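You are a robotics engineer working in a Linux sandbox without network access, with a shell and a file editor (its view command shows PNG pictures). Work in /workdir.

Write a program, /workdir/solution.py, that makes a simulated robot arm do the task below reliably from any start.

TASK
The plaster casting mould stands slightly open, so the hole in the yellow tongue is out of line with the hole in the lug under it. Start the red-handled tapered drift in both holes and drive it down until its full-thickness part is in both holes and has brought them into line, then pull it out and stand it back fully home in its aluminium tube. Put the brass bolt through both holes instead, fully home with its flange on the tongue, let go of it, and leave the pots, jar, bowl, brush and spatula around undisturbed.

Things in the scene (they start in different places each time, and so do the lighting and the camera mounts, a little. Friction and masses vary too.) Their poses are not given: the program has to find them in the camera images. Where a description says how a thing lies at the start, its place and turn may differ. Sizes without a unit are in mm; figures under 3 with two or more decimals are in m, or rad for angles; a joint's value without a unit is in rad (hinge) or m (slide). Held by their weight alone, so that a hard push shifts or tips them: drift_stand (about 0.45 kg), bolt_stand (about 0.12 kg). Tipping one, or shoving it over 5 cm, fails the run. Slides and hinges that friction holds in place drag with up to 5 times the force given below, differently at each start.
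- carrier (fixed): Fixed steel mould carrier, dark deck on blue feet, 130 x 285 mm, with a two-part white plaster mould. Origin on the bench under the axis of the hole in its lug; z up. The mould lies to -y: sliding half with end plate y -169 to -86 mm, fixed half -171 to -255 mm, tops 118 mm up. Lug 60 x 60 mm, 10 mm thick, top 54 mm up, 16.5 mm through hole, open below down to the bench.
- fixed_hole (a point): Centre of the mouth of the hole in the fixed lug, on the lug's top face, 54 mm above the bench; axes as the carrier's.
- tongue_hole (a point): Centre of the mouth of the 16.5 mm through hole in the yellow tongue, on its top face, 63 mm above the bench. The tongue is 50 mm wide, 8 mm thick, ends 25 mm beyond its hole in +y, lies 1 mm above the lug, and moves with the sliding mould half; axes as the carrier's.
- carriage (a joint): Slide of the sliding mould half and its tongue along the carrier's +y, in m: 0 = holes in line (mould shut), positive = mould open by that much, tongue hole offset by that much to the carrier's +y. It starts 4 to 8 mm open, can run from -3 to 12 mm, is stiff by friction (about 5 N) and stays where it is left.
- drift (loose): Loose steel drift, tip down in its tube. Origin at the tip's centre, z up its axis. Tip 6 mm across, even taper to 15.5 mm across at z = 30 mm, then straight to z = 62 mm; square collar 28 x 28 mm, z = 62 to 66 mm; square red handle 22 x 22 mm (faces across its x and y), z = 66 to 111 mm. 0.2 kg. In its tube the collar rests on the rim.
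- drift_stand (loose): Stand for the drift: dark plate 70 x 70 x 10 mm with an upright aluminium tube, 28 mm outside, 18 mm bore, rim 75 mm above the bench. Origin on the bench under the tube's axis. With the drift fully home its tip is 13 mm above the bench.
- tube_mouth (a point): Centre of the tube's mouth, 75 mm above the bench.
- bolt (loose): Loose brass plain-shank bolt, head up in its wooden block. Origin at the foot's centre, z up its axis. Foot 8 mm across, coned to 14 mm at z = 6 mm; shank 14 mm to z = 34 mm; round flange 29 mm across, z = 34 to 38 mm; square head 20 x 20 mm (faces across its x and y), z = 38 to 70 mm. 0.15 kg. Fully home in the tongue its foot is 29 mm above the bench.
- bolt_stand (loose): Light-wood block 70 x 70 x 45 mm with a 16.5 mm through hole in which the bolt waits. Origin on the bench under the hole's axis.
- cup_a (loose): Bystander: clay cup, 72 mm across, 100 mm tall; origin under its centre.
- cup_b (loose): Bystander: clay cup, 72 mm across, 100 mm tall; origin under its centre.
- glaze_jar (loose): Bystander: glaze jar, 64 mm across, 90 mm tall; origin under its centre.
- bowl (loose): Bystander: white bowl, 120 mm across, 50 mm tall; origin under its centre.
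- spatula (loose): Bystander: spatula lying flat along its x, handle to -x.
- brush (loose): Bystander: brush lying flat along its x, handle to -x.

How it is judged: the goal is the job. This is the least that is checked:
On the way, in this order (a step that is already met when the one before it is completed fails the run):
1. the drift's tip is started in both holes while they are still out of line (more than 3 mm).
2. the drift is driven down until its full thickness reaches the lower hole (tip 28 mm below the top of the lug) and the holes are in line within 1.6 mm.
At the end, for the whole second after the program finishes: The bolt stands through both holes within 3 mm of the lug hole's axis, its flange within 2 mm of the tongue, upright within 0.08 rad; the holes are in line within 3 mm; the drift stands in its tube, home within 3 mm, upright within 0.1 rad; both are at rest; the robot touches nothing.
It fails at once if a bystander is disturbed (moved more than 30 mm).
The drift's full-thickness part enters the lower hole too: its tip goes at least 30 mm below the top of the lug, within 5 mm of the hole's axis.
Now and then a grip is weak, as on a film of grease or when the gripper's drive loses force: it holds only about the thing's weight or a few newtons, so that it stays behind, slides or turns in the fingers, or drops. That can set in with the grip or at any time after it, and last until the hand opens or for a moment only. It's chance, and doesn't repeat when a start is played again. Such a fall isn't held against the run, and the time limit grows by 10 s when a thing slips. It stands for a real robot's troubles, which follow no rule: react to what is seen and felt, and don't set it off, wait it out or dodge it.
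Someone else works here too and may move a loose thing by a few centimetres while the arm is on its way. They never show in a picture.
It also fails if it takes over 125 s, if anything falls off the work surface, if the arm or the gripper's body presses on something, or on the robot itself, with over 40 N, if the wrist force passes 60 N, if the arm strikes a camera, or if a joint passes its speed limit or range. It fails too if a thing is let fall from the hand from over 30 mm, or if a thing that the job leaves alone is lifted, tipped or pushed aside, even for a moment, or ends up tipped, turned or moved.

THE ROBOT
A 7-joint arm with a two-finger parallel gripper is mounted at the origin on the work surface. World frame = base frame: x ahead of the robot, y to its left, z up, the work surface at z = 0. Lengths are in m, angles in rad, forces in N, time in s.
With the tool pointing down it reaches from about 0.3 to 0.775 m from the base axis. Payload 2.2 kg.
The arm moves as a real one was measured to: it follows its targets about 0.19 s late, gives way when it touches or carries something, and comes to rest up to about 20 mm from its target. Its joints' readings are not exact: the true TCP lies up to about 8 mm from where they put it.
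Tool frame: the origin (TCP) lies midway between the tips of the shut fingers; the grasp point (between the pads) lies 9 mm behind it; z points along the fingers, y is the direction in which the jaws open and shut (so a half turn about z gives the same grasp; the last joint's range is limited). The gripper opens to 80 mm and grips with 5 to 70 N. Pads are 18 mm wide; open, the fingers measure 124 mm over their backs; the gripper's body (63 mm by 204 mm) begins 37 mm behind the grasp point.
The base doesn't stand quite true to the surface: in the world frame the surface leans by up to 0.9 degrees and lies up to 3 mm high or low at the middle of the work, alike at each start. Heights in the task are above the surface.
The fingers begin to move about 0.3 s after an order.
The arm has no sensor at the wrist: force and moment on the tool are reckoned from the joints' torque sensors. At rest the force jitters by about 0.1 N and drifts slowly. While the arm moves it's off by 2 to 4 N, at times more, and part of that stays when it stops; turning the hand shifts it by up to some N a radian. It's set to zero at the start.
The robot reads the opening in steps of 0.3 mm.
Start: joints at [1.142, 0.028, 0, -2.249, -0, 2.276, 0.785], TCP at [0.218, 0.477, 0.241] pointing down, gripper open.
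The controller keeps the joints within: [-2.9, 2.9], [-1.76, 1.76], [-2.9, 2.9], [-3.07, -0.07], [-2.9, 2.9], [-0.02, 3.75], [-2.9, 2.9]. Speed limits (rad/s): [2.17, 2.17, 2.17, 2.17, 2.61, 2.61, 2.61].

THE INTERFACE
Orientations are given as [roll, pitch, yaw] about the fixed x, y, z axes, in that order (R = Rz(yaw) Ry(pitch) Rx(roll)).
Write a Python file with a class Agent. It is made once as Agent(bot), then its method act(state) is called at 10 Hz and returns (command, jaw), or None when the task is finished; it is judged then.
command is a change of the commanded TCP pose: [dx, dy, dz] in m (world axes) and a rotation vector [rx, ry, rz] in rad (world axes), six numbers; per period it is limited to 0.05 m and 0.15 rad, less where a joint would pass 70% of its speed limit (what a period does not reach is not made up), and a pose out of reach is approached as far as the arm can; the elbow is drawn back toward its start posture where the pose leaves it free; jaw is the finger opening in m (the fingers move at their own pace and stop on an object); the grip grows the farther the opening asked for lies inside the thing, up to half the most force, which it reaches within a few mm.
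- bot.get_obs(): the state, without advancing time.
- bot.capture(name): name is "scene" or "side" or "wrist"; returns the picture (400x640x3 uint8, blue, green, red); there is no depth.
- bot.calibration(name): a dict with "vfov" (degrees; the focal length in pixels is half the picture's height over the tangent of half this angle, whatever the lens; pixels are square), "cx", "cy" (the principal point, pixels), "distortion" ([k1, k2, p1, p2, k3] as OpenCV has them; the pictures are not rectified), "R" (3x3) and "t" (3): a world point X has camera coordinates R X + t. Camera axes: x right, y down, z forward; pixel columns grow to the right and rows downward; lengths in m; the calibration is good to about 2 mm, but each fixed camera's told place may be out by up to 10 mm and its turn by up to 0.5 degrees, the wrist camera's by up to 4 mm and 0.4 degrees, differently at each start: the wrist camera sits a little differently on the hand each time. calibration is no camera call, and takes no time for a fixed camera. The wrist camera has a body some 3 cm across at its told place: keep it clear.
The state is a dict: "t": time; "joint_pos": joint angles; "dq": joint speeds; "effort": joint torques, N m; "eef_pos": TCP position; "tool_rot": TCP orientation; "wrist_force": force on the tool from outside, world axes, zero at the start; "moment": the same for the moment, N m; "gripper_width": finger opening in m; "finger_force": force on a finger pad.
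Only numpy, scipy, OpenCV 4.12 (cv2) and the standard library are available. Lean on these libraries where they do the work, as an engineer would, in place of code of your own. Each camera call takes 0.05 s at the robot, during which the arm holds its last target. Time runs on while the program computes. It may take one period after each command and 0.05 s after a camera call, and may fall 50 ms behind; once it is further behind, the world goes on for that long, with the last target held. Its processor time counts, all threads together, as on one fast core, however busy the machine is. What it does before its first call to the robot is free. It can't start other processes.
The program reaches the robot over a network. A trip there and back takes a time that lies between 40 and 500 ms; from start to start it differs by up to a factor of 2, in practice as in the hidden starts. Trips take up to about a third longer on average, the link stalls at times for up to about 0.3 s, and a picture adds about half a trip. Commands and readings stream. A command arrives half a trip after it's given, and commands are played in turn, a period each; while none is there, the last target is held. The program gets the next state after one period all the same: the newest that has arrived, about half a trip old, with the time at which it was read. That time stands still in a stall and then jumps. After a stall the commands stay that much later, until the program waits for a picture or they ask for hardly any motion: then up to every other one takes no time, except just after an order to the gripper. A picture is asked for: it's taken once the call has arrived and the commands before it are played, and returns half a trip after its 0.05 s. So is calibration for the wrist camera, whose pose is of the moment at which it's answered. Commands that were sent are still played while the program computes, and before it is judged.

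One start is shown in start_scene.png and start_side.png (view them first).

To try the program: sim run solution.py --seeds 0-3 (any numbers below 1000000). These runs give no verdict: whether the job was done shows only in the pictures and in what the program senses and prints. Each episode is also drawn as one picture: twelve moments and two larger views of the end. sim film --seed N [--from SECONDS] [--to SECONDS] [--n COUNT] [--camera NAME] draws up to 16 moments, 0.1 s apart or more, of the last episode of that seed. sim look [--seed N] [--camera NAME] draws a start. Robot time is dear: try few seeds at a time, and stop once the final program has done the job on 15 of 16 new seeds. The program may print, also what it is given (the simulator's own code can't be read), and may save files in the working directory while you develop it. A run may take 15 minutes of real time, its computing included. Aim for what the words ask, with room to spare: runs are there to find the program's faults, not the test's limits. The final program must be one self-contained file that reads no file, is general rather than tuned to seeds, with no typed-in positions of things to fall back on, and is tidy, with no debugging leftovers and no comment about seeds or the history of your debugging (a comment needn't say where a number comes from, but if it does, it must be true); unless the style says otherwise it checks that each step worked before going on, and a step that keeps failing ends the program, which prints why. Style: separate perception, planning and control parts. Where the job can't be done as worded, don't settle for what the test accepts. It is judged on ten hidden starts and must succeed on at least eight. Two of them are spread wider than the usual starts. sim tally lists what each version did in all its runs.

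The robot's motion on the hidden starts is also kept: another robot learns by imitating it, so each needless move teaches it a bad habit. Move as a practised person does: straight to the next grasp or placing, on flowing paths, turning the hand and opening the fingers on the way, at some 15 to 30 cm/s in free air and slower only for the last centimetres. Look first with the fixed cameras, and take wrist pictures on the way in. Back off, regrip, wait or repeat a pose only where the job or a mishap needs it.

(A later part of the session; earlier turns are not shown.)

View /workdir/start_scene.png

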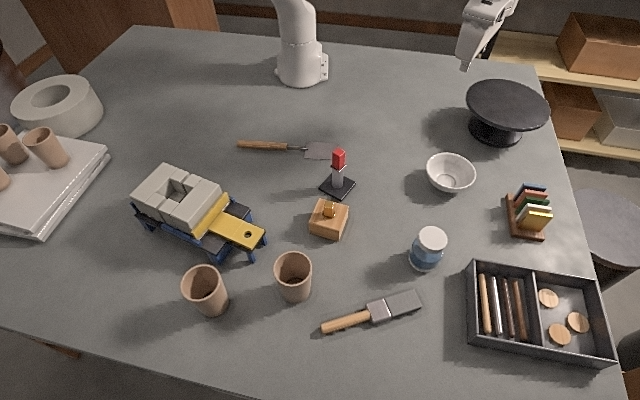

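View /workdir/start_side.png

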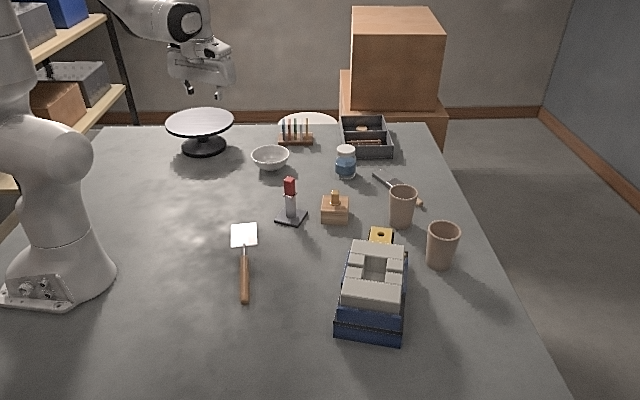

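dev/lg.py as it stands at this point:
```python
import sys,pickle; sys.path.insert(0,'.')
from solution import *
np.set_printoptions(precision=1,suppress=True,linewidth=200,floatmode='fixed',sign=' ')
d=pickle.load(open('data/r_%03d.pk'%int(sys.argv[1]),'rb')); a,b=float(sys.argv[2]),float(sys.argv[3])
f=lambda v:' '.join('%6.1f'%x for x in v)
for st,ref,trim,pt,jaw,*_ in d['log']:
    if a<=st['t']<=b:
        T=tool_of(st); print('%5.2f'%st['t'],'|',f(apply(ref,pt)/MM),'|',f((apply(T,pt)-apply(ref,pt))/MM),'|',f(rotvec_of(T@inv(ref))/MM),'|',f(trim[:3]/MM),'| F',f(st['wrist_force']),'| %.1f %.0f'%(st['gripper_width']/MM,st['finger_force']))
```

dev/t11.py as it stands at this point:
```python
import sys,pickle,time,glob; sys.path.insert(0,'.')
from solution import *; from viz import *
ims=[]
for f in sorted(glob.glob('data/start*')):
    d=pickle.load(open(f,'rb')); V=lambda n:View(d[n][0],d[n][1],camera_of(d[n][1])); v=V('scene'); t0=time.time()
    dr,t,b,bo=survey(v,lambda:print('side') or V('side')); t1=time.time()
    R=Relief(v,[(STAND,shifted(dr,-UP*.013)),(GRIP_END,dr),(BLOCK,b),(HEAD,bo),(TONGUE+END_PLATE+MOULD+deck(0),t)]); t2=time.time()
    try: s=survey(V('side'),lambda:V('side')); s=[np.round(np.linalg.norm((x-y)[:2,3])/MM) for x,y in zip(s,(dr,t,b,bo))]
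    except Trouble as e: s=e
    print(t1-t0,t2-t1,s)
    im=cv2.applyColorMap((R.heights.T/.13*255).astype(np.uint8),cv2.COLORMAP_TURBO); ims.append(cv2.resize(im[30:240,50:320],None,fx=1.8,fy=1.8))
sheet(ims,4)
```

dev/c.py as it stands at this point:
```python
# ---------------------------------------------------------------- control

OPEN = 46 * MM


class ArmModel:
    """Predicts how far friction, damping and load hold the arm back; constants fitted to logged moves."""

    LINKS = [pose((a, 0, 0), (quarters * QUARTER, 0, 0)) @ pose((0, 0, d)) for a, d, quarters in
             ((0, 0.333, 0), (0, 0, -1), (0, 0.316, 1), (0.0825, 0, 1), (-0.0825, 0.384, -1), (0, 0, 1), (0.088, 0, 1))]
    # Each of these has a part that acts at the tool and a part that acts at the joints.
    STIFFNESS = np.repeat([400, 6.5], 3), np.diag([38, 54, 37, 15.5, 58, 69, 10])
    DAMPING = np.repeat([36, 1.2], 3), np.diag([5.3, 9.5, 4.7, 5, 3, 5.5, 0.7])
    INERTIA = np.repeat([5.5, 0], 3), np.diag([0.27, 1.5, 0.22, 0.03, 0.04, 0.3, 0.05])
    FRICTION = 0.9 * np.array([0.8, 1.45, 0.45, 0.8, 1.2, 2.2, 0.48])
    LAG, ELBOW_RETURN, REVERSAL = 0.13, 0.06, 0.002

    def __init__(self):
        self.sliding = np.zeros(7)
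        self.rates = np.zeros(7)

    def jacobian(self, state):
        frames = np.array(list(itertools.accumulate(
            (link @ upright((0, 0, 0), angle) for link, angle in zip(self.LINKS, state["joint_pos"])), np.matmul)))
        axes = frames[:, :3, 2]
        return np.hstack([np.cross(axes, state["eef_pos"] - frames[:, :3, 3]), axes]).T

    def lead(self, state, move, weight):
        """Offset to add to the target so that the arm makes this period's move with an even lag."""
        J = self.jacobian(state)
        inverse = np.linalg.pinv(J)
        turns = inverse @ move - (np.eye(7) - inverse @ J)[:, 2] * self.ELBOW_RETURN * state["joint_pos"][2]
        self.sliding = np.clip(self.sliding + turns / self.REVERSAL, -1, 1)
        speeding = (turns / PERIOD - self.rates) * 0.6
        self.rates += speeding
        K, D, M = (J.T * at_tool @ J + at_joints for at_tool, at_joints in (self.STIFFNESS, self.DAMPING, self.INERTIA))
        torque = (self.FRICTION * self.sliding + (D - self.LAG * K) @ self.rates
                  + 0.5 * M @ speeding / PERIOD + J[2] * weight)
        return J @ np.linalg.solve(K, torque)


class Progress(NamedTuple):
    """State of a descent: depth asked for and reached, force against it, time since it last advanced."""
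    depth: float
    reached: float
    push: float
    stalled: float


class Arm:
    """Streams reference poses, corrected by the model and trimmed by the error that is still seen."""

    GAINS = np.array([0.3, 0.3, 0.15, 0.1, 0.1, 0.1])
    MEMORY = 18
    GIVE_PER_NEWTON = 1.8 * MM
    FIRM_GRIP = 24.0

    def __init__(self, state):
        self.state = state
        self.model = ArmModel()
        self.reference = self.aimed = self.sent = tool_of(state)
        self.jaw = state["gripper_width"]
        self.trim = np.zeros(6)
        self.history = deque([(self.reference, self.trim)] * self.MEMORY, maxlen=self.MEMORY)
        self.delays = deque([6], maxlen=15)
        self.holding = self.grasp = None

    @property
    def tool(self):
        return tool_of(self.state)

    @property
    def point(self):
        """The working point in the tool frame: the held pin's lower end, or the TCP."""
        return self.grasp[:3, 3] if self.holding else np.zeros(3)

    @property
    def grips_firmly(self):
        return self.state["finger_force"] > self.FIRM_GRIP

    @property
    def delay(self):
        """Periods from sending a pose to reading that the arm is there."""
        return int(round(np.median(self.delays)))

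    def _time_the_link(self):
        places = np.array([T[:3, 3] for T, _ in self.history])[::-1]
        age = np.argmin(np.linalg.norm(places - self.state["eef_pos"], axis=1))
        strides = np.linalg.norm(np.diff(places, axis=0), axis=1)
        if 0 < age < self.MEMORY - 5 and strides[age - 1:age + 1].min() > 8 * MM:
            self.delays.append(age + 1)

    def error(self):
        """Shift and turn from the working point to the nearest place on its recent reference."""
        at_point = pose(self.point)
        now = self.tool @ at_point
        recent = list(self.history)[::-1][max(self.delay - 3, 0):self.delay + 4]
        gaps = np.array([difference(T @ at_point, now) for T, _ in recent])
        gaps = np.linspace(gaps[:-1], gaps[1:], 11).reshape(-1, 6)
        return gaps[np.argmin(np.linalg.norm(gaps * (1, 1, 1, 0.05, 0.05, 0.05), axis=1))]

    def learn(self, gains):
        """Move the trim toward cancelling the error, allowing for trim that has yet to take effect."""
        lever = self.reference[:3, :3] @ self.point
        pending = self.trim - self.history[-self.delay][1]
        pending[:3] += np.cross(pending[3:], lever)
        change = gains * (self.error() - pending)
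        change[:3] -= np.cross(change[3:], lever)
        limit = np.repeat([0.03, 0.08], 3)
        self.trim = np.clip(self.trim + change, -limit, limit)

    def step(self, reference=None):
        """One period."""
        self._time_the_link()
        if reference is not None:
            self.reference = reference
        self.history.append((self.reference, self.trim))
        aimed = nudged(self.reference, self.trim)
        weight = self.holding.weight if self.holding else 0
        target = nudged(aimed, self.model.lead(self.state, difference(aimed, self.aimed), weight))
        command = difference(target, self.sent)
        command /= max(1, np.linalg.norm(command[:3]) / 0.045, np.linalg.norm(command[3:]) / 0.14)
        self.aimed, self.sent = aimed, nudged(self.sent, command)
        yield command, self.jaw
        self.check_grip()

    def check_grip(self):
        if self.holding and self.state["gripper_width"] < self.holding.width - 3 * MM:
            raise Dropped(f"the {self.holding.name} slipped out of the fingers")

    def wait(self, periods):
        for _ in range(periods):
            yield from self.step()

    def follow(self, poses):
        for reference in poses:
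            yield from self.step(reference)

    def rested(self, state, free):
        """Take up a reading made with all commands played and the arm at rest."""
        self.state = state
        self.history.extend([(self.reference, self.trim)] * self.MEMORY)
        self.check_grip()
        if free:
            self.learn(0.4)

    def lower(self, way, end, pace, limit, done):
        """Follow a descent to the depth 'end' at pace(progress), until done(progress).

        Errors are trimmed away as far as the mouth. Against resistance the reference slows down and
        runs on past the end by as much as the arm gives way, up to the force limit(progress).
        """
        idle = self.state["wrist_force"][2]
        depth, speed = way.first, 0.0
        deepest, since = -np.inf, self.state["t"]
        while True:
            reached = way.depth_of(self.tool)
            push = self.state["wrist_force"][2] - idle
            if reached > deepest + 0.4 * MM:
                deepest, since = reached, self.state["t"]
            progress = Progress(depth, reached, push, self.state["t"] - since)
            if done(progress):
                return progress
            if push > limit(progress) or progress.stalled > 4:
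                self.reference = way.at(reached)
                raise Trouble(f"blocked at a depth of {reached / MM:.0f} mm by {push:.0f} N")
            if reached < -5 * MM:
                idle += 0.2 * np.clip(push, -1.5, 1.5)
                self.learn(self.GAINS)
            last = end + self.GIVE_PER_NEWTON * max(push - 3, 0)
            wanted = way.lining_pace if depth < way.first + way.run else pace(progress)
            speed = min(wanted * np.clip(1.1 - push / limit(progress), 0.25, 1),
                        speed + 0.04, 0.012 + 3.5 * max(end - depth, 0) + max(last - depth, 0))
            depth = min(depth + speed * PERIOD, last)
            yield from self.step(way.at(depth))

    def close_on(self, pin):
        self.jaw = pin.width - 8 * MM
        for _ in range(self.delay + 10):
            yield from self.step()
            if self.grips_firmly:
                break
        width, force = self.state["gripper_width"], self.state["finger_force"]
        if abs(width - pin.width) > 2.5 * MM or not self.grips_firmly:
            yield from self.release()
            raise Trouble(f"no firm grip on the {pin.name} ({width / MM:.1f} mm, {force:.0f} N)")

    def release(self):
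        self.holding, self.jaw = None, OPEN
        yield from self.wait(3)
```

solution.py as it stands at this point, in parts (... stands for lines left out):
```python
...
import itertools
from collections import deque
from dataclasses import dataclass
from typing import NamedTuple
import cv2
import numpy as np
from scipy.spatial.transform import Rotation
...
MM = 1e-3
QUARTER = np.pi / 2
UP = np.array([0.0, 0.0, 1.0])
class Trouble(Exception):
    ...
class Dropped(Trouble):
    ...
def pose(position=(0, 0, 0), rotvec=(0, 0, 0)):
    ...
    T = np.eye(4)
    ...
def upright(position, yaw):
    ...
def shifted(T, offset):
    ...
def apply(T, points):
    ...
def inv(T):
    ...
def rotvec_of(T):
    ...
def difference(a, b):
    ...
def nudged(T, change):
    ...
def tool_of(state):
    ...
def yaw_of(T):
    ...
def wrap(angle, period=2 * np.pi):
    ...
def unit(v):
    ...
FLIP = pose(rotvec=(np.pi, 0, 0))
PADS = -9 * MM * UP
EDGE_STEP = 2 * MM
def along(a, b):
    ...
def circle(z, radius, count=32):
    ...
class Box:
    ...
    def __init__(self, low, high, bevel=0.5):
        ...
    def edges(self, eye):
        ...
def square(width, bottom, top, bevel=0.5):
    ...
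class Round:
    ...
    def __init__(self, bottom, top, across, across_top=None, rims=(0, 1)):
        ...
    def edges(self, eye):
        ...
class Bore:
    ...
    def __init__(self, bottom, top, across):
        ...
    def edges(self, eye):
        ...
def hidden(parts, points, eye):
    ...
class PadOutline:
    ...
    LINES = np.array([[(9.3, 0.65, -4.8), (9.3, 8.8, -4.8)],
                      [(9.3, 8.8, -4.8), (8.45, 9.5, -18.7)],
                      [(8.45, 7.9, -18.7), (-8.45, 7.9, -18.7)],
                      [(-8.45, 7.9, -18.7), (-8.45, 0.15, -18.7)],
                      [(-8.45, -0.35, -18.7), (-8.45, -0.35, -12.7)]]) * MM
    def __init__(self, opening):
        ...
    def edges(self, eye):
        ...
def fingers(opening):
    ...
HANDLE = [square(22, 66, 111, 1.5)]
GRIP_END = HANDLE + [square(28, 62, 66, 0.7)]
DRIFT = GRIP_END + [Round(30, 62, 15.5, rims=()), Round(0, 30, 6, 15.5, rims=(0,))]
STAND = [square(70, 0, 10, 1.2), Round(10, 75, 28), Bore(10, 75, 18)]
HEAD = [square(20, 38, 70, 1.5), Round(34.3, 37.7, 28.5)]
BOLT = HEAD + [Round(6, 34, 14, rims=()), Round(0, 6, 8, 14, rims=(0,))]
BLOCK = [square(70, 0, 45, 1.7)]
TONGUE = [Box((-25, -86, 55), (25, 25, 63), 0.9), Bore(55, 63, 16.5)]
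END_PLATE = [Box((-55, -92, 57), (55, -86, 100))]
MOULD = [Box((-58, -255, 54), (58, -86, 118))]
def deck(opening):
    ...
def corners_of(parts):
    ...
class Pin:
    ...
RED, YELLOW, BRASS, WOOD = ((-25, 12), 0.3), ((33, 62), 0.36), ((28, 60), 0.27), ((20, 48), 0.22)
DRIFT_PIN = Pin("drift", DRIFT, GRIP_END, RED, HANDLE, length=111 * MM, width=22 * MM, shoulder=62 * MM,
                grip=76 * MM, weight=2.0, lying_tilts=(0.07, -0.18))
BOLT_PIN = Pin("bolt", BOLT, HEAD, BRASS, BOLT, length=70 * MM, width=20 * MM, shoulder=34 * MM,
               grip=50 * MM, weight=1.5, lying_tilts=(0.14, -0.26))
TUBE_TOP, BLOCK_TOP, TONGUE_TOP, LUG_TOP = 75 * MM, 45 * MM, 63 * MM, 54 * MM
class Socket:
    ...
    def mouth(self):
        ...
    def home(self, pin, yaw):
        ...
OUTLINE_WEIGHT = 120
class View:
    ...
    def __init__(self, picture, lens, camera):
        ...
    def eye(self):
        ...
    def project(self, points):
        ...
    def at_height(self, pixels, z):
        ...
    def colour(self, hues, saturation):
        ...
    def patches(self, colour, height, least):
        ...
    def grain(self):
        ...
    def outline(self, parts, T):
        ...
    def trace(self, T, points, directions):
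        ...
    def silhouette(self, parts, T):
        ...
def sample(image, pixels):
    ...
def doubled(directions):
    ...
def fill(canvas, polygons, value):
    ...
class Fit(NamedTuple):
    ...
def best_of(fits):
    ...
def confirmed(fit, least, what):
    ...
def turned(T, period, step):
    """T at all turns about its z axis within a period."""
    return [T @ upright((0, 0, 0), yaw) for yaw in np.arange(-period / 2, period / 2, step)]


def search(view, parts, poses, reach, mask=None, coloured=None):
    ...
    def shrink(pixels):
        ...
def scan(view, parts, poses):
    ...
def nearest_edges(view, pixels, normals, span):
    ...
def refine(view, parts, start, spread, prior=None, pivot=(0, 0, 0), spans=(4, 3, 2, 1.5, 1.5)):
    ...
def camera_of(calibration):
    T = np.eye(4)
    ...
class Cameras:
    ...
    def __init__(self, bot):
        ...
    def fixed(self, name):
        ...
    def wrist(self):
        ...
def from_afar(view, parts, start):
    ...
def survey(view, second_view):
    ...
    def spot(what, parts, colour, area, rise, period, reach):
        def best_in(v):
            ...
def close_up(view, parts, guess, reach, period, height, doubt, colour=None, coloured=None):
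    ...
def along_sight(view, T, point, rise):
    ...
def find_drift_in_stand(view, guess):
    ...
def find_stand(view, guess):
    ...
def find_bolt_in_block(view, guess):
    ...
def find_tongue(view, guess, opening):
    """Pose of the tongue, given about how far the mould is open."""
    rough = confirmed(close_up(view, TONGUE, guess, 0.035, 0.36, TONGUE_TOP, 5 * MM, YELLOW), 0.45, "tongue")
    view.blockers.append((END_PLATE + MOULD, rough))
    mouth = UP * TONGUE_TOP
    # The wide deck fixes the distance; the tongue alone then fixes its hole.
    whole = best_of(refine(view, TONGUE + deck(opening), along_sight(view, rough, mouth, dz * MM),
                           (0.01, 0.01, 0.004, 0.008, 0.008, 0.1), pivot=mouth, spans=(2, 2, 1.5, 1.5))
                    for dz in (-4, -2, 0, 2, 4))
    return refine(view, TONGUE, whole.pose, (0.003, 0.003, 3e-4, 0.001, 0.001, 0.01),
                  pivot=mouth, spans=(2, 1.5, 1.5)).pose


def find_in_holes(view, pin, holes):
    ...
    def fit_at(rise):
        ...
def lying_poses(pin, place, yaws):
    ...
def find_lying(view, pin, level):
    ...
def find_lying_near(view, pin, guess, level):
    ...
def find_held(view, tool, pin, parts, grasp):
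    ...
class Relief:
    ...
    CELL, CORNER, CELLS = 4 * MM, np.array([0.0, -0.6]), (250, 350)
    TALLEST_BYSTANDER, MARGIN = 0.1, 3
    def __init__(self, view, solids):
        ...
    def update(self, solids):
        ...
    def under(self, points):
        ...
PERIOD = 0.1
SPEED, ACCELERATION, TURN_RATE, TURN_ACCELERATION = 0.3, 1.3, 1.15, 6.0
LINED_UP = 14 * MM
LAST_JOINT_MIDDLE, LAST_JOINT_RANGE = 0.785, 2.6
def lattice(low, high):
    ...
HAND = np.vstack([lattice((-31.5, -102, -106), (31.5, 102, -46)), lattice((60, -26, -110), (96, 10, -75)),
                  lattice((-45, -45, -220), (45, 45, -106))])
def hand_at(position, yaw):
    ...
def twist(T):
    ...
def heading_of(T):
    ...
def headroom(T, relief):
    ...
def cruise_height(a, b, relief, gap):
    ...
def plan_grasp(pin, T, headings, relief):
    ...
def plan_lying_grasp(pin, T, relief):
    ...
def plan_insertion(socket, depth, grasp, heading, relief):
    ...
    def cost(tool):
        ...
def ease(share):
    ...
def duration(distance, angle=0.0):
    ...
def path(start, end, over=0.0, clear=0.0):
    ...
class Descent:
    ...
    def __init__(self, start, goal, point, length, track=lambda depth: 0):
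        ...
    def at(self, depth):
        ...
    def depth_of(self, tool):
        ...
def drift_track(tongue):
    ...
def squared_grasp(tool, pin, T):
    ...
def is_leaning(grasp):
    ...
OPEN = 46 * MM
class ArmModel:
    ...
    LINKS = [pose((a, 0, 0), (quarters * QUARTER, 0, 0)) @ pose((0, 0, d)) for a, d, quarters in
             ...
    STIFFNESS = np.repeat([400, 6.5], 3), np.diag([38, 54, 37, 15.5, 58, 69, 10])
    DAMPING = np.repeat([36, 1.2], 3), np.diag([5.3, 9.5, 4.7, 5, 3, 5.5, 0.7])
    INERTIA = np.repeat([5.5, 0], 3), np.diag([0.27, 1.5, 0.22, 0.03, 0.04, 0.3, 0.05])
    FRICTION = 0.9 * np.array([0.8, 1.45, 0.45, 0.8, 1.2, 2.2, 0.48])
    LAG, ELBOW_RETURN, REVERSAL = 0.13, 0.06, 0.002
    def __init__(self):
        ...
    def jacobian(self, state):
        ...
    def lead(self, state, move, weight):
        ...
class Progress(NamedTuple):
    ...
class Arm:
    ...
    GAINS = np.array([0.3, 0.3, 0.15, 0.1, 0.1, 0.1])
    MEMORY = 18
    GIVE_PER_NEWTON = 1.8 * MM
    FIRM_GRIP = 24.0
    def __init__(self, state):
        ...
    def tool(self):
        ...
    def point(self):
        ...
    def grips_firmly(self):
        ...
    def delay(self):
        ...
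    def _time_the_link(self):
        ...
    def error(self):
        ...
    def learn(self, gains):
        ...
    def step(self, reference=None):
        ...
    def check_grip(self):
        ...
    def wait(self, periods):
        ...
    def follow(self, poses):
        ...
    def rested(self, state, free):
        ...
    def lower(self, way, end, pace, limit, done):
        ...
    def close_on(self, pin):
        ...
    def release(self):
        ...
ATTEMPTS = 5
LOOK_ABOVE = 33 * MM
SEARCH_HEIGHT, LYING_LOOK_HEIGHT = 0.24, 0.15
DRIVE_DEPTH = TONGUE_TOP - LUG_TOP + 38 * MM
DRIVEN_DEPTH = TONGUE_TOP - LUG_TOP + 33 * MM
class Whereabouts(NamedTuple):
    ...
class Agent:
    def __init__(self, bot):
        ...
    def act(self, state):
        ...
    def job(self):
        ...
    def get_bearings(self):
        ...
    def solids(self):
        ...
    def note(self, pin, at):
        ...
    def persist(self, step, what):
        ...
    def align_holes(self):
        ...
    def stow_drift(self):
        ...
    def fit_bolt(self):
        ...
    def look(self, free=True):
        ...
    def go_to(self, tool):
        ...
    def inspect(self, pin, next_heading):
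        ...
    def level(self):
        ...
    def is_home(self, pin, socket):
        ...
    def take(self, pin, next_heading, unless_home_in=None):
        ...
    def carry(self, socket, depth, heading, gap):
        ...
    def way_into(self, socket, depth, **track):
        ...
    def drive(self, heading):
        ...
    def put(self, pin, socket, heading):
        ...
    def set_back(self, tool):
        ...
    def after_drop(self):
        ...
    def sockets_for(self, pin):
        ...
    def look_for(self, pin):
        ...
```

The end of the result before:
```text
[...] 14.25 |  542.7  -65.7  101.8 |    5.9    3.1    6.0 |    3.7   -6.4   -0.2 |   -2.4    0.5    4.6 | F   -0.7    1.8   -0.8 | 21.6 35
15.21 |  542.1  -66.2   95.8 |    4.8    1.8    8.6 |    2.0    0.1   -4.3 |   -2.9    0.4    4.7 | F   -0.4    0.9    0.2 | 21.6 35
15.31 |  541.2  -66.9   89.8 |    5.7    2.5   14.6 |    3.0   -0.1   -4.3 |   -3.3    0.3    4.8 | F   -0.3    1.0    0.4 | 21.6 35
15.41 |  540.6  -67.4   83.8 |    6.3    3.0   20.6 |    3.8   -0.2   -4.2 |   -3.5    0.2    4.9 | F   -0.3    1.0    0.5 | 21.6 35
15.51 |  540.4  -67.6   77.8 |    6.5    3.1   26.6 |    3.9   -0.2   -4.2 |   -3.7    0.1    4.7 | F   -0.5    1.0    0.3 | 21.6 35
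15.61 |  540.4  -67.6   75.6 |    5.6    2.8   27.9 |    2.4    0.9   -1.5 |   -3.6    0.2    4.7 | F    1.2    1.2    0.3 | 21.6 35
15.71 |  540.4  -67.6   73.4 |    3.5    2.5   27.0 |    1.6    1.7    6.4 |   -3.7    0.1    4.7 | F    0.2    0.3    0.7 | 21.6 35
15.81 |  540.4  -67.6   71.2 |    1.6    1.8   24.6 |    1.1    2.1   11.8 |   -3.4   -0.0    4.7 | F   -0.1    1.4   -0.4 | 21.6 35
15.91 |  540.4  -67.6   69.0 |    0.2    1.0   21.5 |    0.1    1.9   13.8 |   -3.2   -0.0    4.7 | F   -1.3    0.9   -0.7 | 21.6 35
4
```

```bash
cd /workdir && cat > dev/bias.py <<'E'
import sys,pickle; sys.path.insert(0,'.')
from solution import *
np.set_printoptions(precision=1,suppress=True,linewidth=200,floatmode='fixed',sign=' ')
# per descent after a look: rest error and moving error, each without the trim in effect
for n in map(int,sys.argv[1:]):
    L=pickle.load(open('data/r_%03d.pk'%n,'rb'))['log']; t=np.array([l[0]['t'] for l in L])
    for i in np.where(np.diff(t)>.45)[0][1:]:
        if i+22>len(L): continue
        P=lambda k:apply(tool_of(L[k][0]),L[k][3]); R=lambda k:apply(L[k][1],L[k][3])
        if R(i+5)[2]>R(i)[2]-.005: continue
        def raw(k):
            j=min(range(i-1,k+1),key=lambda j:abs(R(j)[2]-P(k)[2]+L[j][2][2])); return (P(k)-R(j)-L[j][2][:3])[:2]/MM
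        print(n,'%.1f'%t[i],'held' if L[i+1][3].any() else '    ','rest',(P(i+1)-R(i-1)-L[i-1][2][:3])[:2]/MM,'raw',*[raw(i+k) for k in (8,10,12,14)],'trim',L[i+7][2][:2]/MM)
E
python3 dev/bias.py 5 6 7 8 9 10 11 12 13 14 15 16
```

```text
5 3.6      rest [-2.4 -1.5] raw [ 1.7 -0.8] [ 1.4 -1.2] [ 2.3 -0.7] [ 3.2 -0.3] trim [ 0.5  0.7]
5 9.6 held rest [ 2.2 -1.3] raw [ 1.6 -0.5] [ 2.0 -0.4] [ 2.2 -0.8] [ 2.6 -0.4] trim [-1.1 -0.3]
5 17.3 held rest [ 3.9 -0.5] raw [ 2.5  0.8] [ 1.7  1.4] [ 2.0  1.4] [ 1.9  1.7] trim [-3.3 -0.3]
5 24.4      rest [ 1.3 -0.3] raw [ 0.0  0.9] [ 1.1  0.4] [ 1.3  0.4] [ 1.3  0.5] trim [-1.6 -0.0]
5 30.0 held rest [-2.0 -0.8] raw [ 1.0 -1.3] [ 1.3 -1.0] [ 2.1 -0.7] [ 2.4 -0.0] trim [ 0.3  0.7]
6 3.7      rest [ 4.1  2.4] raw [ 0.2  2.7] [ 1.9 -0.5] [ 1.1 -0.4] [ 1.2 -0.6] trim [-2.9 -2.2]
6 10.3 held rest [-3.2 -2.4] raw [ 0.5 -2.1] [ 0.2 -2.9] [ 2.3 -3.6] [ 2.8 -2.0] trim [ 0.9  0.2]
6 18.9 held rest [ 1.8  0.5] raw [ 2.0  0.6] [ 2.7 -0.1] [ 3.2  0.1] [ 3.0  0.3] trim [-2.8 -0.2]
6 25.6      rest [ 2.4  1.9] raw [ 0.4  2.2] [ 0.3  1.9] [ 1.3  0.2] [ 0.8  0.7] trim [-2.6 -1.2]
6 31.2 held rest [-1.6  2.3] raw [ 1.4  0.7] [ 1.3  0.7] [ 2.1  0.1] [ 3.1 -0.1] trim [ 1.0 -0.4]
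7 3.9      rest [ 1.2  0.9] raw [ 0.3  0.7] [ 1.3 -1.6] [ 1.3 -1.2] [ 1.4 -1.6] trim [-0.7 -1.4]
7 9.3 held rest [-1.2 -1.3] raw [-0.1  1.8] [ 0.1 -1.4] [ 1.1 -1.1] [ 2.1 -0.2] trim [-0.5 -0.5]
7 17.2 held rest [ 1.3 -0.9] raw [ 1.9  0.9] [ 1.5  1.7] [ 2.0  1.9] [ 2.0  1.9] trim [-1.8  0.2]
7 32.1 held rest [ 1.5 -0.6] raw [ 2.1  1.0] [ 2.5  0.8] [ 2.8  0.8] [ 3.0  1.0] trim [-2.0  0.5]
8 4.2      rest [ 1.6  0.5] raw [ 2.1 -1.0] [ 2.3 -1.9] [ 2.3 -1.4] [ 1.9 -0.7] trim [-1.4 -0.7]
8 10.4 held rest [ 0.8 -0.3] raw [ 1.3  3.6] [ 1.0  0.0] [ 0.9 -0.7] [ 1.1 -0.3] trim [-1.0 -0.5]
8 18.8 held rest [-1.9 -2.7] raw [ 2.5 -0.2] [ 2.2 -0.7] [ 1.8 -0.9] [ 3.2  0.4] trim [ 0.5  1.5]
8 27.0      rest [ 2.6  1.0] raw [ 1.8  1.4] [ 1.4  1.5] [ 1.0  0.7] [ 0.2 -0.2] trim [-2.5 -0.7]
8 33.7 held rest [ 1.0  0.6] raw [ 1.2  1.1] [ 1.0  0.5] [ 0.8  0.4] [ 0.9  0.4] trim [-0.6 -0.4]
9 3.7      rest [-2.0 -2.9] raw [ 2.3 -1.2] [ 3.2 -0.6] [ 2.8 -0.1] [ 2.7 -0.4] trim [ 0.6  1.7]
9 9.5 held rest [ 6.0 -0.2] raw [ 5.5 -0.4] [ 4.5 -0.9] [ 3.0 -1.4] [ 3.2 -1.7] trim [-2.4  0.4]
9 16.5 held rest [ 1.4 -0.3] raw [ 1.7 -0.6] [ 2.0  0.0] [ 2.2  0.4] [ 2.2  0.6] trim [-1.8 -0.2]
9 22.6      rest [-1.0 -0.7] raw [ 2.8  0.3] [ 2.7 -0.3] [ 1.7  0.5] [ 1.8  1.6] trim [ 0.1  0.4]
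9 27.8 held rest [ 2.8  2.2] raw [ 2.2  1.8] [ 2.1  2.0] [ 2.2  1.8] [ 2.1  1.7] trim [-2.5 -1.9]
10 4.5      rest [ 2.2  0.7] raw [-0.3  3.4] [ 1.0 -0.3] [ 0.8 -0.3] [ 0.9 -0.4] trim [-1.8 -1.3]
10 10.2 held rest [ 6.1  0.7] raw [ 2.2  1.0] [ 2.4 -0.8] [ 3.0 -1.9] [ 3.1 -2.0] trim [-3.0 -0.8]
10 17.1 held rest [ 3.2 -0.1] raw [ 1.9 -0.3] [ 1.7 -1.5] [ 1.9 -1.3] [ 2.5 -1.0] trim [-3.0 -0.5]
10 24.6      rest [ 1.6  0.2] raw [-0.7  1.0] [ 1.4 -0.2] [ 1.1  0.2] [ 1.4 -0.0] trim [-2.0  0.4]
10 29.9 held rest [ 3.4 -0.3] raw [ 2.5 -0.3] [ 2.1  0.5] [ 2.1  0.3] [ 2.1  0.1] trim [-2.8  0.2]
11 3.3      rest [-2.4 -2.3] raw [ 0.5 -0.6] [ 1.5 -1.3] [ 2.1 -0.7] [ 2.8 -0.4] trim [ 1.4  1.2]
11 9.0 held rest [-1.0 -0.2] raw [ 0.9  3.8] [ 2.0 -0.7] [ 3.1 -1.2] [ 3.4 -0.7] trim [-0.7  0.2]
11 16.8 held rest [ 2.3 -0.1] raw [ 1.9  1.0] [ 1.5  1.5] [ 1.7  1.6] [ 1.5  1.8] trim [-3.1 -0.3]
11 23.4      rest [-0.8 -3.2] raw [-0.2 -1.9] [ 0.2 -3.2] [ 0.0 -3.3] [ 0.7 -3.4] trim [ 0.0  2.2]
11 28.9 held rest [ 2.7  2.0] raw [ 3.8  2.4] [ 3.1  1.2] [ 3.2  0.5] [ 3.0  0.9] trim [-3.1 -1.1]
12 4.2      rest [ 1.6  0.2] raw [ 1.4 -1.2] [ 1.3 -1.7] [ 1.1 -1.4] [ 1.1 -1.7] trim [-1.2 -0.3]
12 9.5 held rest [-4.2 -0.8] raw [-0.2  0.6] [ 0.7 -2.0] [ 2.5 -2.9] [ 2.5 -2.5] trim [ 1.2  0.1]
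12 16.7 held rest [-2.4 -2.4] raw [-1.1 -0.9] [ 1.3 -0.8] [ 2.8  0.5] [ 3.4  0.2] trim [ 1.3  1.7]
12 22.9      rest [-0.3 -2.0] raw [ 1.1 -0.6] [ 1.0 -0.3] [ 0.8 -0.7] [ 0.4  0.3] trim [-1.4  1.6]
13 4.4      rest [ 1.5  0.3] raw [ 0.7 -0.6] [ 0.9 -1.5] [ 0.9 -1.5] [ 0.7 -1.7] trim [-1.1 -0.6]
13 9.7 held rest [-4.1 -0.3] raw [-0.3  0.7] [ 0.4 -1.9] [ 2.7 -2.8] [ 3.3 -1.6] trim [ 1.2 -0.0]
13 14.2 held rest [ 4.3  0.0] raw [ 3.5  0.6] [ 2.4 -0.0] [ 2.1 -0.4] [ 2.1 -1.2] trim [-3.4 -0.0]
13 21.7 held rest [-5.9 -4.4] raw [-0.7  0.2] [ 0.3  0.5] [ 2.5  1.5] [ 3.8  2.4] trim [ 2.7  2.0]
13 25.5 held rest [ 3.4 -0.5] raw [ 2.3  1.2] [ 1.4  1.6] [ 1.2  1.6] [ 1.2  2.1] trim [-3.4  0.1]
13 31.5      rest [ 0.1 -1.7] raw [ 1.1 -0.5] [ 1.2 -0.9] [ 0.1  0.0] [-0.8  0.7] trim [-1.7  0.8]
13 37.2 held rest [-1.9  1.8] raw [ 1.0  0.9] [ 1.4  0.4] [ 2.4  0.1] [ 2.9 -0.0] trim [ 0.5 -0.4]
14 4.3      rest [ 1.6  0.4] raw [ 0.6  1.1] [ 1.3 -0.6] [ 1.6 -1.2] [ 1.2 -1.4] trim [-1.2 -0.9]
14 9.4 held rest [ 0.8  0.5] raw [ 0.9  5.2] [ 0.8  0.5] [ 1.4 -0.2] [ 1.1  1.3] trim [-0.5 -0.6]
14 16.4 held rest [ 2.9 -0.5] raw [ 2.2  0.1] [ 2.0  1.3] [ 2.5  1.4] [ 2.4  1.6] trim [-2.7  0.0]
14 22.5      rest [ 3.0  0.3] raw [ 1.9  1.2] [ 1.2  0.8] [ 0.1  0.2] [-0.7 -0.4] trim [-2.8 -0.3]
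14 28.1 held rest [ 0.6 -1.7] raw [ 1.6  0.4] [ 2.0  0.1] [ 2.3  0.4] [ 2.4  0.6] trim [-0.8  0.4]
15 3.9      rest [ 1.2  0.6] raw [-0.8  2.1] [ 0.9 -0.0] [ 1.5 -1.1] [ 1.9 -1.9] trim [-0.6 -1.0]
15 9.7 held rest [-0.5 -0.1] raw [ 0.2  3.3] [ 0.7  0.4] [ 1.0 -0.3] [ 2.0  0.3] trim [-0.7 -0.3]
15 17.8 held rest [ 1.6 -1.7] raw [-0.1 -1.3] [ 0.5 -1.4] [ 1.1 -0.9] [ 1.4 -0.4] trim [-0.3  1.4]
15 23.9      rest [ 1.1  0.7] raw [-1.3  3.4] [ 0.4  1.9] [ 0.3  1.8] [ 0.3  0.5] trim [-1.2 -1.0]
15 29.4 held rest [ 1.3  2.9] raw [ 2.2  1.4] [ 2.3  2.2] [ 2.6  0.9] [ 2.5  1.6] trim [-1.7 -1.8]
16 4.7      rest [ 2.4  0.5] raw [ 3.2  1.3] [ 3.0  0.2] [ 2.9  0.7] [ 3.0  0.2] trim [-2.8 -1.4]
16 10.1 held rest [ 3.5 -0.2] raw [ 3.3  2.0] [ 3.3 -0.3] [ 3.4 -1.3] [ 3.1 -0.9] trim [-3.2 -0.4]
16 17.4 held rest [ 4.3 -1.7] raw [ 4.5 -1.3] [ 4.0 -1.4] [ 4.3 -1.0] [ 4.1 -1.5] trim [-4.4  0.8]
16 24.0      rest [ 2.7  0.7] raw [ 2.4  1.5] [ 2.4  0.9] [ 1.6  1.1] [ 0.9  0.2] trim [-2.4 -1.0]
16 29.4 held rest [ 1.9  2.6] raw [ 1.6  2.1] [ 1.6  1.9] [ 1.7  1.9] [ 1.7  1.9] trim [-2.0 -2.0]
```

```bash
cd /workdir && python3 - <<'E'
import re
p='dev/c.py'; s=open(p).read()
s=s.replace('''    MEMORY = 18
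''','''    MEMORY = 18
    # On its way down the arm runs outward by about so much, empty and laden, as logged moves show.
    OUTWARD = 1.2 * MM, 2.4 * MM
''')
s=s.replace('''        if free:
            self.learn(0.4)
''','''        if free:
            # Where friction has stopped the arm sideways says nothing about its next move.
            self.learn(np.array([0, 0, 0.4, 0.3, 0.3, 0.3]))
            self.trim[:2] = -unit(self.reference[:2, 3]) * self.OUTWARD[bool(self.holding)]
''')
s=s.replace('''                self.learn(self.GAINS)
            last''','''                if reached > way.first + 18 * MM:
                    self.learn(self.GAINS)
            last''')
s=s.replace("GAINS = np.array([0.3, 0.3, 0.15, 0.1, 0.1, 0.1])","GAINS = np.array([0.2, 0.2, 0.15, 0.1, 0.1, 0.1])")
open(p,'w').write(s)
E
grep -n "self.trim\b" dev/c.py; python3 dev/lg.py 16 9 14 | cut -c1-150
```

```text
65:        self.trim = np.zeros(6)
66:        self.history = deque([(self.reference, self.trim)] * self.MEMORY, maxlen=self.MEMORY)
107:        pending = self.trim - self.history[-self.delay][1]
112:        self.trim = np.clip(self.trim + change, -limit, limit)
119:        self.history.append((self.reference, self.trim))
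120:        aimed = nudged(self.reference, self.trim)
144:        self.history.extend([(self.reference, self.trim)] * self.MEMORY)
149:            self.trim[:2] = -unit(self.reference[:2, 3]) * self.OUTWARD[bool(self.holding)]
 9.09 |  504.5  219.3  115.0 |  127.7   33.4   -2.3 |   -1.3   -4.1  596.6 |   -3.0   -0.8    1.8 | F    1.0    1.4   -0.6 | 22.0 35
 9.19 |  484.3  214.0  115.0 |  135.6   34.5   -1.1 |   -0.7    0.3  630.1 |   -3.0   -0.8    1.8 | F    0.5    1.9   -1.5 | 22.0 35
 9.29 |  467.5  209.6  115.0 |  135.3   34.6   -0.6 |    0.2    4.1  629.7 |   -3.0   -0.8    1.8 | F    2.0    2.2   -2.4 | 22.0 35
 9.39 |  455.4  206.4  115.0 |  126.7   32.8    0.1 |   -0.3    7.5  592.7 |   -3.0   -0.8    1.8 | F    0.4    1.2   -1.6 | 22.0 35
 9.49 |  449.2  204.7  110.2 |  109.6   29.1    5.8 |   -0.4   10.4  517.8 |   -3.0   -0.8    1.8 | F    0.8    1.1   -0.8 | 22.0 35
 9.59 |  448.6  204.6  103.7 |   85.9   23.5   13.0 |    0.8   12.7  411.4 |   -3.0   -0.8    1.8 | F    0.6    1.8   -1.5 | 22.0 35
 9.69 |  448.6  204.6  103.0 |   62.5   17.5   14.0 |    1.0   13.6  304.6 |   -3.0   -0.8    1.8 | F   -1.0    1.8   -1.2 | 22.0 35
 9.79 |  448.6  204.6  103.0 |   41.4   11.8   14.1 |    1.2   13.1  206.0 |   -3.0   -0.8    1.8 | F   -0.2    1.8   -0.7 | 22.0 35
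 9.89 |  448.6  204.6  103.0 |   24.0    6.8   14.0 |    2.3   11.4  121.3 |   -3.0   -0.8    1.8 | F   -0.8    2.0   -2.1 | 22.0 35
 9.99 |  448.6  204.6  103.0 |   11.1    3.1   13.4 |    4.7    9.0   56.4 |   -3.0   -0.8    1.8 | F   -0.9    1.4   -1.2 | 22.0 35
10.08 |  448.8  202.9  100.4 |    4.7    1.5   14.7 |    6.8    6.7   19.0 |   -3.2   -0.6    2.6 | F   -2.1    1.7   -1.0 | 22.0 35
11.08 |  446.8  200.0   94.4 |    2.3    3.7    8.5 |    2.1    9.0  -12.1 |   -3.2   -0.6    2.7 | F   -1.0    0.2   -0.2 | 22.0 35
11.17 |  444.3  196.1   88.4 |    4.8    7.5   14.5 |    0.7   10.5  -12.1 |   -3.2   -0.6    2.8 | F   -1.1    0.1   -0.3 | 22.0 35
11.28 |  442.3  193.1   82.4 |    6.8   10.6   20.5 |   -0.5   11.7  -12.1 |   -3.2   -0.6    2.8 | F   -1.1    0.0   -0.3 | 22.0 35
11.38 |  441.7  192.2   76.4 |    7.3   11.4   26.5 |   -0.9   12.1  -12.0 |   -3.3   -0.7    2.7 | F   -1.1   -0.0   -0.3 | 22.0 35
11.48 |  441.7  192.2   74.2 |    7.6   10.7   28.4 |   -4.5    9.6   -6.6 |   -3.4   -0.6    2.6 | F   -0.8    0.5    0.4 | 22.0 35
11.58 |  441.7  192.2   72.0 |    7.1    9.6   28.5 |   -9.9    5.1    3.4 |   -3.4   -0.4    2.5 | F   -0.9    2.9    0.1 | 22.0 35
11.68 |  441.7  192.2   69.8 |    4.9    8.1   26.1 |   -9.4    3.4   11.7 |   -3.2   -0.4    2.4 | F   -0.3    2.3    0.2 | 22.0 35
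11.78 |  441.7  192.2   67.8 |    2.7    5.3   23.0 |   -8.9    1.9   14.6 |   -3.0   -0.6    2.4 | F   -0.2    2.7    1.8 | 22.0 35
11.88 |  441.7  192.2   65.6 |    0.7    1.3   19.1 |   -8.7    0.4   15.3 |   -2.9   -0.6    2.4 | F   -1.3    2.3   -0.8 | 22.0 35
11.98 |  441.6  192.0   63.4 |    0.1   -0.7   16.2 |   -8.7   -0.8   15.6 |   -3.0   -0.3    2.4 | F    0.2    1.3   -0.6 | 22.0 35
12.08 |  441.4  191.1   61.2 |    0.3   -0.6   14.6 |   -8.7   -1.6   15.9 |   -3.0    0.0    2.5 | F   -1.1    1.7   -2.0 | 22.0 35
12.17 |  441.1  190.3   59.0 |    0.6    0.2   14.5 |   -8.3   -1.8   15.8 |   -3.1    0.3    2.5 | F   -0.1    1.0   -0.1 | 22.0 35
12.28 |  441.1  190.3   56.8 |    0.7    0.5   13.9 |   -7.8   -1.9   15.1 |   -3.1    0.4    2.5 | F   -0.6    1.4   -0.2 | 22.0 35
12.37 |  441.1  190.3   54.6 |    0.8    0.4   14.2 |   -7.5   -1.9   14.3 |   -3.1    0.4    2.5 | F   -1.6    0.9   -0.7 | 22.0 35
12.47 |  441.1  190.3   52.4 |    0.9    0.3   13.9 |   -7.1   -1.9   13.1 |   -3.1    0.4    2.5 | F   -1.2    1.3   -0.2 | 22.0 35
12.58 |  441.1  190.3   50.2 |    0.7    0.2   13.7 |   -6.5   -1.9   11.8 |   -3.1    0.4    2.5 | F   -1.7    2.1   -0.2 | 22.0 35
12.68 |  441.1  190.3   48.0 |    0.5   -0.0   13.8 |   -6.1   -1.8   10.7 |   -3.1    0.4    2.5 | F   -1.8    2.9   -0.3 | 22.0 35
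12.78 |  441.1  190.3   45.8 |    0.1   -0.4   13.9 |   -5.6   -1.7    9.4 |   -3.1    0.4    2.5 | F   -1.1    2.2   -0.3 | 22.0 35
12.88 |  441.1  190.2   42.3 |    0.1   -0.2   15.3 |   -4.7   -2.1    8.3 |   -3.1    0.4    2.5 | F   -1.1    2.5    0.0 | 22.0 35
12.98 |  441.0  190.1   38.8 |    0.2    0.3   16.6 |   -4.1   -2.4    8.3 |   -3.1    0.4    2.5 | F   -0.7    2.9    0.1 | 22.0 35
13.08 |  440.9  189.9   35.3 |    0.3    0.8   18.1 |   -3.6   -2.7    8.3 |   -3.1    0.4    2.5 | F   -1.5    2.0   -0.1 | 22.0 35
13.18 |  440.9  189.7   31.8 |    0.4    1.2   19.7 |   -3.3   -3.1    8.4 |   -3.1    0.4    2.5 | F   -1.0    2.4    0.1 | 22.0 35
13.28 |  440.8  189.5   28.3 |    0.5    1.7   20.9 |   -2.9   -3.5    8.5 |   -3.1    0.4    2.5 | F   -1.8    2.8    0.2 | 22.0 35
13.38 |  440.8  189.4   24.8 |    0.6    2.2   22.3 |   -2.6   -3.8    8.7 |   -3.1    0.4    2.5 | F   -0.8    2.6    0.2 | 22.0 35
13.48 |  440.8  189.4   21.3 |    0.7    2.6   23.2 |   -2.1   -4.4    8.9 |   -3.1    0.4    2.5 | F   -1.8    1.8    0.6 | 22.0 35
13.58 |  440.8  189.4   18.2 |    0.8    3.1   23.3 |   -1.5   -5.0    9.1 |   -3.1    0.4    2.5 | F   -0.6    1.6    2.1 | 22.0 35
13.68 |  440.8  189.4   15.7 |    0.7    3.2   23.8 |   -1.4   -5.2    9.3 |   -3.1    0.4    2.5 | F   -3.1    1.4    7.2 | 22.0 35
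13.78 |  440.8  189.4   13.7 |    0.8    3.2   25.7 |   -0.9   -5.6    9.3 |   -3.1    0.4    2.5 | F   -3.6    1.6    8.0 | 22.0 35
13.87 |  440.8  189.4   11.5 |    0.8    3.3   27.6 |    0.1   -6.8    9.3 |   -3.1    0.4    2.5 | F   -3.9    1.5    9.8 | 22.0 35
13.98 |  440.8  189.4    9.5 |    0.7    3.2   28.9 |    1.5   -9.1    9.4 |   -3.1    0.4    2.5 | F   -3.3    1.3   10.3 | 22.0 35
```

```bash
cd /workdir && python3 - <<'E'
p='dev/b.py'; s=open(p).read()
s=s.replace('''    rough = confirmed(close_up(view, TONGUE, guess, 0.035, 0.36, TONGUE_TOP, 5 * MM, YELLOW), 0.45, "tongue")
''','''    rough = confirmed(close_up(view, TONGUE, guess, 0.035, 0, TONGUE_TOP, 5 * MM, YELLOW), 0.45, "tongue")
''')
s=s.replace('''    """T at all turns about its z axis within a period."""
    return [T @ upright((0, 0, 0), yaw) for yaw in np.arange(-period / 2, period / 2, step)]''','''    """T at turns about its z axis, a step apart and within half a period to either side."""
    count = int(period / 2 / step + 1e-6)
    return [T @ upright((0, 0, 0), k * step) for k in range(-count, count + 1)]''') if 0 else s
open('/tmp/b_try.py','w').write(s)
E
cat > dev/tt.py <<'E'
import sys,pickle,time; sys.path.insert(0,'.')
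from solution import *
import solution as S
np.set_printoptions(precision=1,suppress=True,linewidth=200)
_c=S.confirmed
def conf(f,l,w): print('   ',w,'%.2f'%f.support,f.pose[:3,3]/MM,'%.3f'%yaw_of(f.pose),end=''); return f.pose
S.confirmed=conf
for n in map(int,sys.argv[1:]):
    d=pickle.load(open('data/r_%03d.pk'%n,'rb')); drove=False
    for p in d['pics']:
        if p['name']!='wrist' or 'holes' not in p: continue
        st=p['st']; T=tool_of(st)
        if st['gripper_width']>.025 or np.linalg.norm((T-p['holes'])[:2,3])>.03: continue
        if T[2,3]<.11: drove=True; continue
        pin=BOLT_PIN if st['gripper_width']<.021 else DRIFT_PIN
        v=View(p['im'],d['cal']['wrist'],T@d['mount']); v.blockers.append((fingers(st['gripper_width']),T))
        print(n,pin.name,'guess',p['holes'][:3,3]/MM,'%.3f'%yaw_of(p['holes']),end='')
        find_held(v,T,pin,pin.parts,p['grasp']); t=time.process_time()
        r=find_tongue(v,p['holes'],MM if pin is BOLT_PIN else 6*MM); print(' ->',r[:3,3]/MM,'%.3f'%yaw_of(r),'%.2fs'%(time.process_time()-t))
E
cat dev/[abcd].py > solution.py; python3 dev/tt.py 13 14 15 16
```

```text
13 drift guess [539.5 -57.2  -0. ] -0.464    drift in the hand 0.88 [534.  -57.   98.8] -0.466    tongue 0.81 [542.4 -65.7   2.2] -0.479 -> [542.7 -65.7   2.8] -0.480 0.11s
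13 drift guess [542.7 -65.7   2.8] -0.480    drift in the hand 0.92 [546.9 -64.4 104.4] -0.484    tongue 0.87 [541.5 -65.4   2.2] -0.478 -> [541.6 -65.5   2.2] -0.478 0.11s
13 bolt guess [539.3 -69.9   2.2] -0.478    bolt in the hand 0.82 [535.6 -67.4  91.4] 1.096    tongue 0.56 [541.4 -65.7   5.4] -0.530 -> [540.9 -67.5   1.8] -0.474 0.11s
14 drift guess [625.2 -22.4   0. ] 0.333    drift in the hand 0.87 [624.9 -22.5 100.1] 0.331    tongue 0.93 [626.6 -37.6   4.4] 0.347 -> [626.7 -37.8   4.2] 0.348 0.10s
14 bolt guess [628.5 -42.5   4.2] 0.348    bolt in the hand 0.80 [626.4 -44.4  91.9] 1.917    tongue 0.92 [627.8 -42.8   2.8] 0.355 -> [627.8 -42.8   3.1] 0.355 0.10s
15 drift guess [644.9  54.    0. ] -0.247    drift in the hand 0.83 [643.6  53.5 103. ] -0.248    tongue 0.70 [653.3  44.    2.8] -0.252 -> [653.5  44.2   3.5] -0.251 0.10s
15 bolt guess [652.3  39.3   3.5] -0.251    bolt in the hand 0.66 [652.7  40.9  91.5] 1.318    tongue 0.92 [652.   40.3   2.6] -0.244 -> [652.2  40.4   3.1] -0.243 0.10s
16 drift guess [448.6 204.6  -0. ] -0.303    drift in the hand 0.86 [449.1 203.6 102.9] -0.315    tongue 0.92 [442.5 194.6   1.1] -0.326 -> [442.6 194.5   1. ] -0.326 0.11s
16 bolt guess [441.  189.8   1.1] -0.326    bolt in the hand 0.74 [440.5 191.6  91.5] 1.261    tongue 0.74 [441.  190.2   0.6] -0.326 -> [441.1 190.2   1.1] -0.325 0.11s
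```

```bash
cd /workdir && python3 - <<'E'
p='dev/b.py'; 
p='dev/a.py'; s=open(p).read()
s=s.replace('''    return [T @ upright((0, 0, 0), yaw) for yaw in np.arange(-period / 2, period / 2, step)]''','''    count = int(np.ceil(period / step - 1e-6))
    return [T @ upright((0, 0, 0), (k - count // 2) * step) for k in range(count)]''')
open(p,'w').write(s)
E
cat dev/[abcd].py > solution.py; python3 dev/tt.py 13 14 15 16; python3 dev/t11.py | tail -14
```

```text
13 drift guess [539.5 -57.2  -0. ] -0.464    drift in the hand 0.88 [534.  -57.   98.8] -0.466    tongue 0.81 [542.4 -65.7   2.2] -0.479 -> [542.7 -65.7   2.8] -0.480 0.11s
13 drift guess [542.7 -65.7   2.8] -0.480    drift in the hand 0.92 [546.9 -64.4 104.4] -0.484    tongue 0.87 [541.5 -65.4   2.2] -0.478 -> [541.6 -65.5   2.2] -0.478 0.11s
13 bolt guess [539.3 -69.9   2.2] -0.478    bolt in the hand 0.82 [535.6 -67.4  91.4] 1.096    tongue 0.74 [540.8 -67.5   1.7] -0.473 -> [541.  -67.3   2.6] -0.473 0.12s
14 drift guess [625.2 -22.4   0. ] 0.333    drift in the hand 0.87 [624.9 -22.5 100.1] 0.331    tongue 0.93 [626.6 -37.6   4.4] 0.347 -> [626.7 -37.7   4.3] 0.348 0.12s
14 bolt guess [628.5 -42.5   4.2] 0.348    bolt in the hand 0.80 [626.4 -44.4  91.9] 1.917    tongue 0.92 [627.8 -42.8   2.8] 0.355 -> [627.8 -42.8   3.1] 0.355 0.12s
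15 drift guess [644.9  54.    0. ] -0.247    drift in the hand 0.83 [643.6  53.5 103. ] -0.248    tongue 0.70 [653.3  44.    2.8] -0.252 -> [653.5  44.2   3.5] -0.251 0.12s
15 bolt guess [652.3  39.3   3.5] -0.251    bolt in the hand 0.66 [652.7  40.9  91.5] 1.318    tongue 0.92 [652.   40.3   2.6] -0.244 -> [652.2  40.5   3.5] -0.243 0.12s
16 drift guess [448.6 204.6  -0. ] -0.303    drift in the hand 0.86 [449.1 203.6 102.9] -0.315    tongue 0.91 [442.5 194.6   1.1] -0.326 -> [442.7 194.5   1.1] -0.326 0.12s
16 bolt guess [441.  189.8   1.1] -0.326    bolt in the hand 0.74 [440.5 191.6  91.5] 1.261    tongue 0.74 [441.  190.2   0.6] -0.326 -> [441.1 190.3   1.2] -0.325 0.12s
0.4488410949707031 0.0258028507232666 cannot make out the tongue (match 0.00)
0.49219775199890137 0.02743983268737793 cannot make out the tongue (match 0.00)
0.49201107025146484 0.029514074325561523 cannot make out the drift (match 0.74)
0.46640801429748535 0.02728748321533203 cannot make out the tongue (match 0.00)
0.5857484340667725 0.026691198348999023 cannot make out the tongue (match 0.00)
0.5262465476989746 0.028852462768554688 cannot make out the tongue (match 0.00)
0.519944429397583 0.027387142181396484 cannot make out the tongue (match 0.00)
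0.4860665798187256 0.0259706974029541 cannot make out the tongue (match 0.00)
0.40787386894226074 0.02507162094116211 cannot make out the drift (match 0.00)
0.50003981590271 0.0245511531829834 cannot make out the tongue (match 0.00)
0.49642252922058105 0.025534391403198242 cannot make out the drift (match 0.00)
0.6746330261230469 0.02528691291809082 cannot make out the drift (match 0.00)
```

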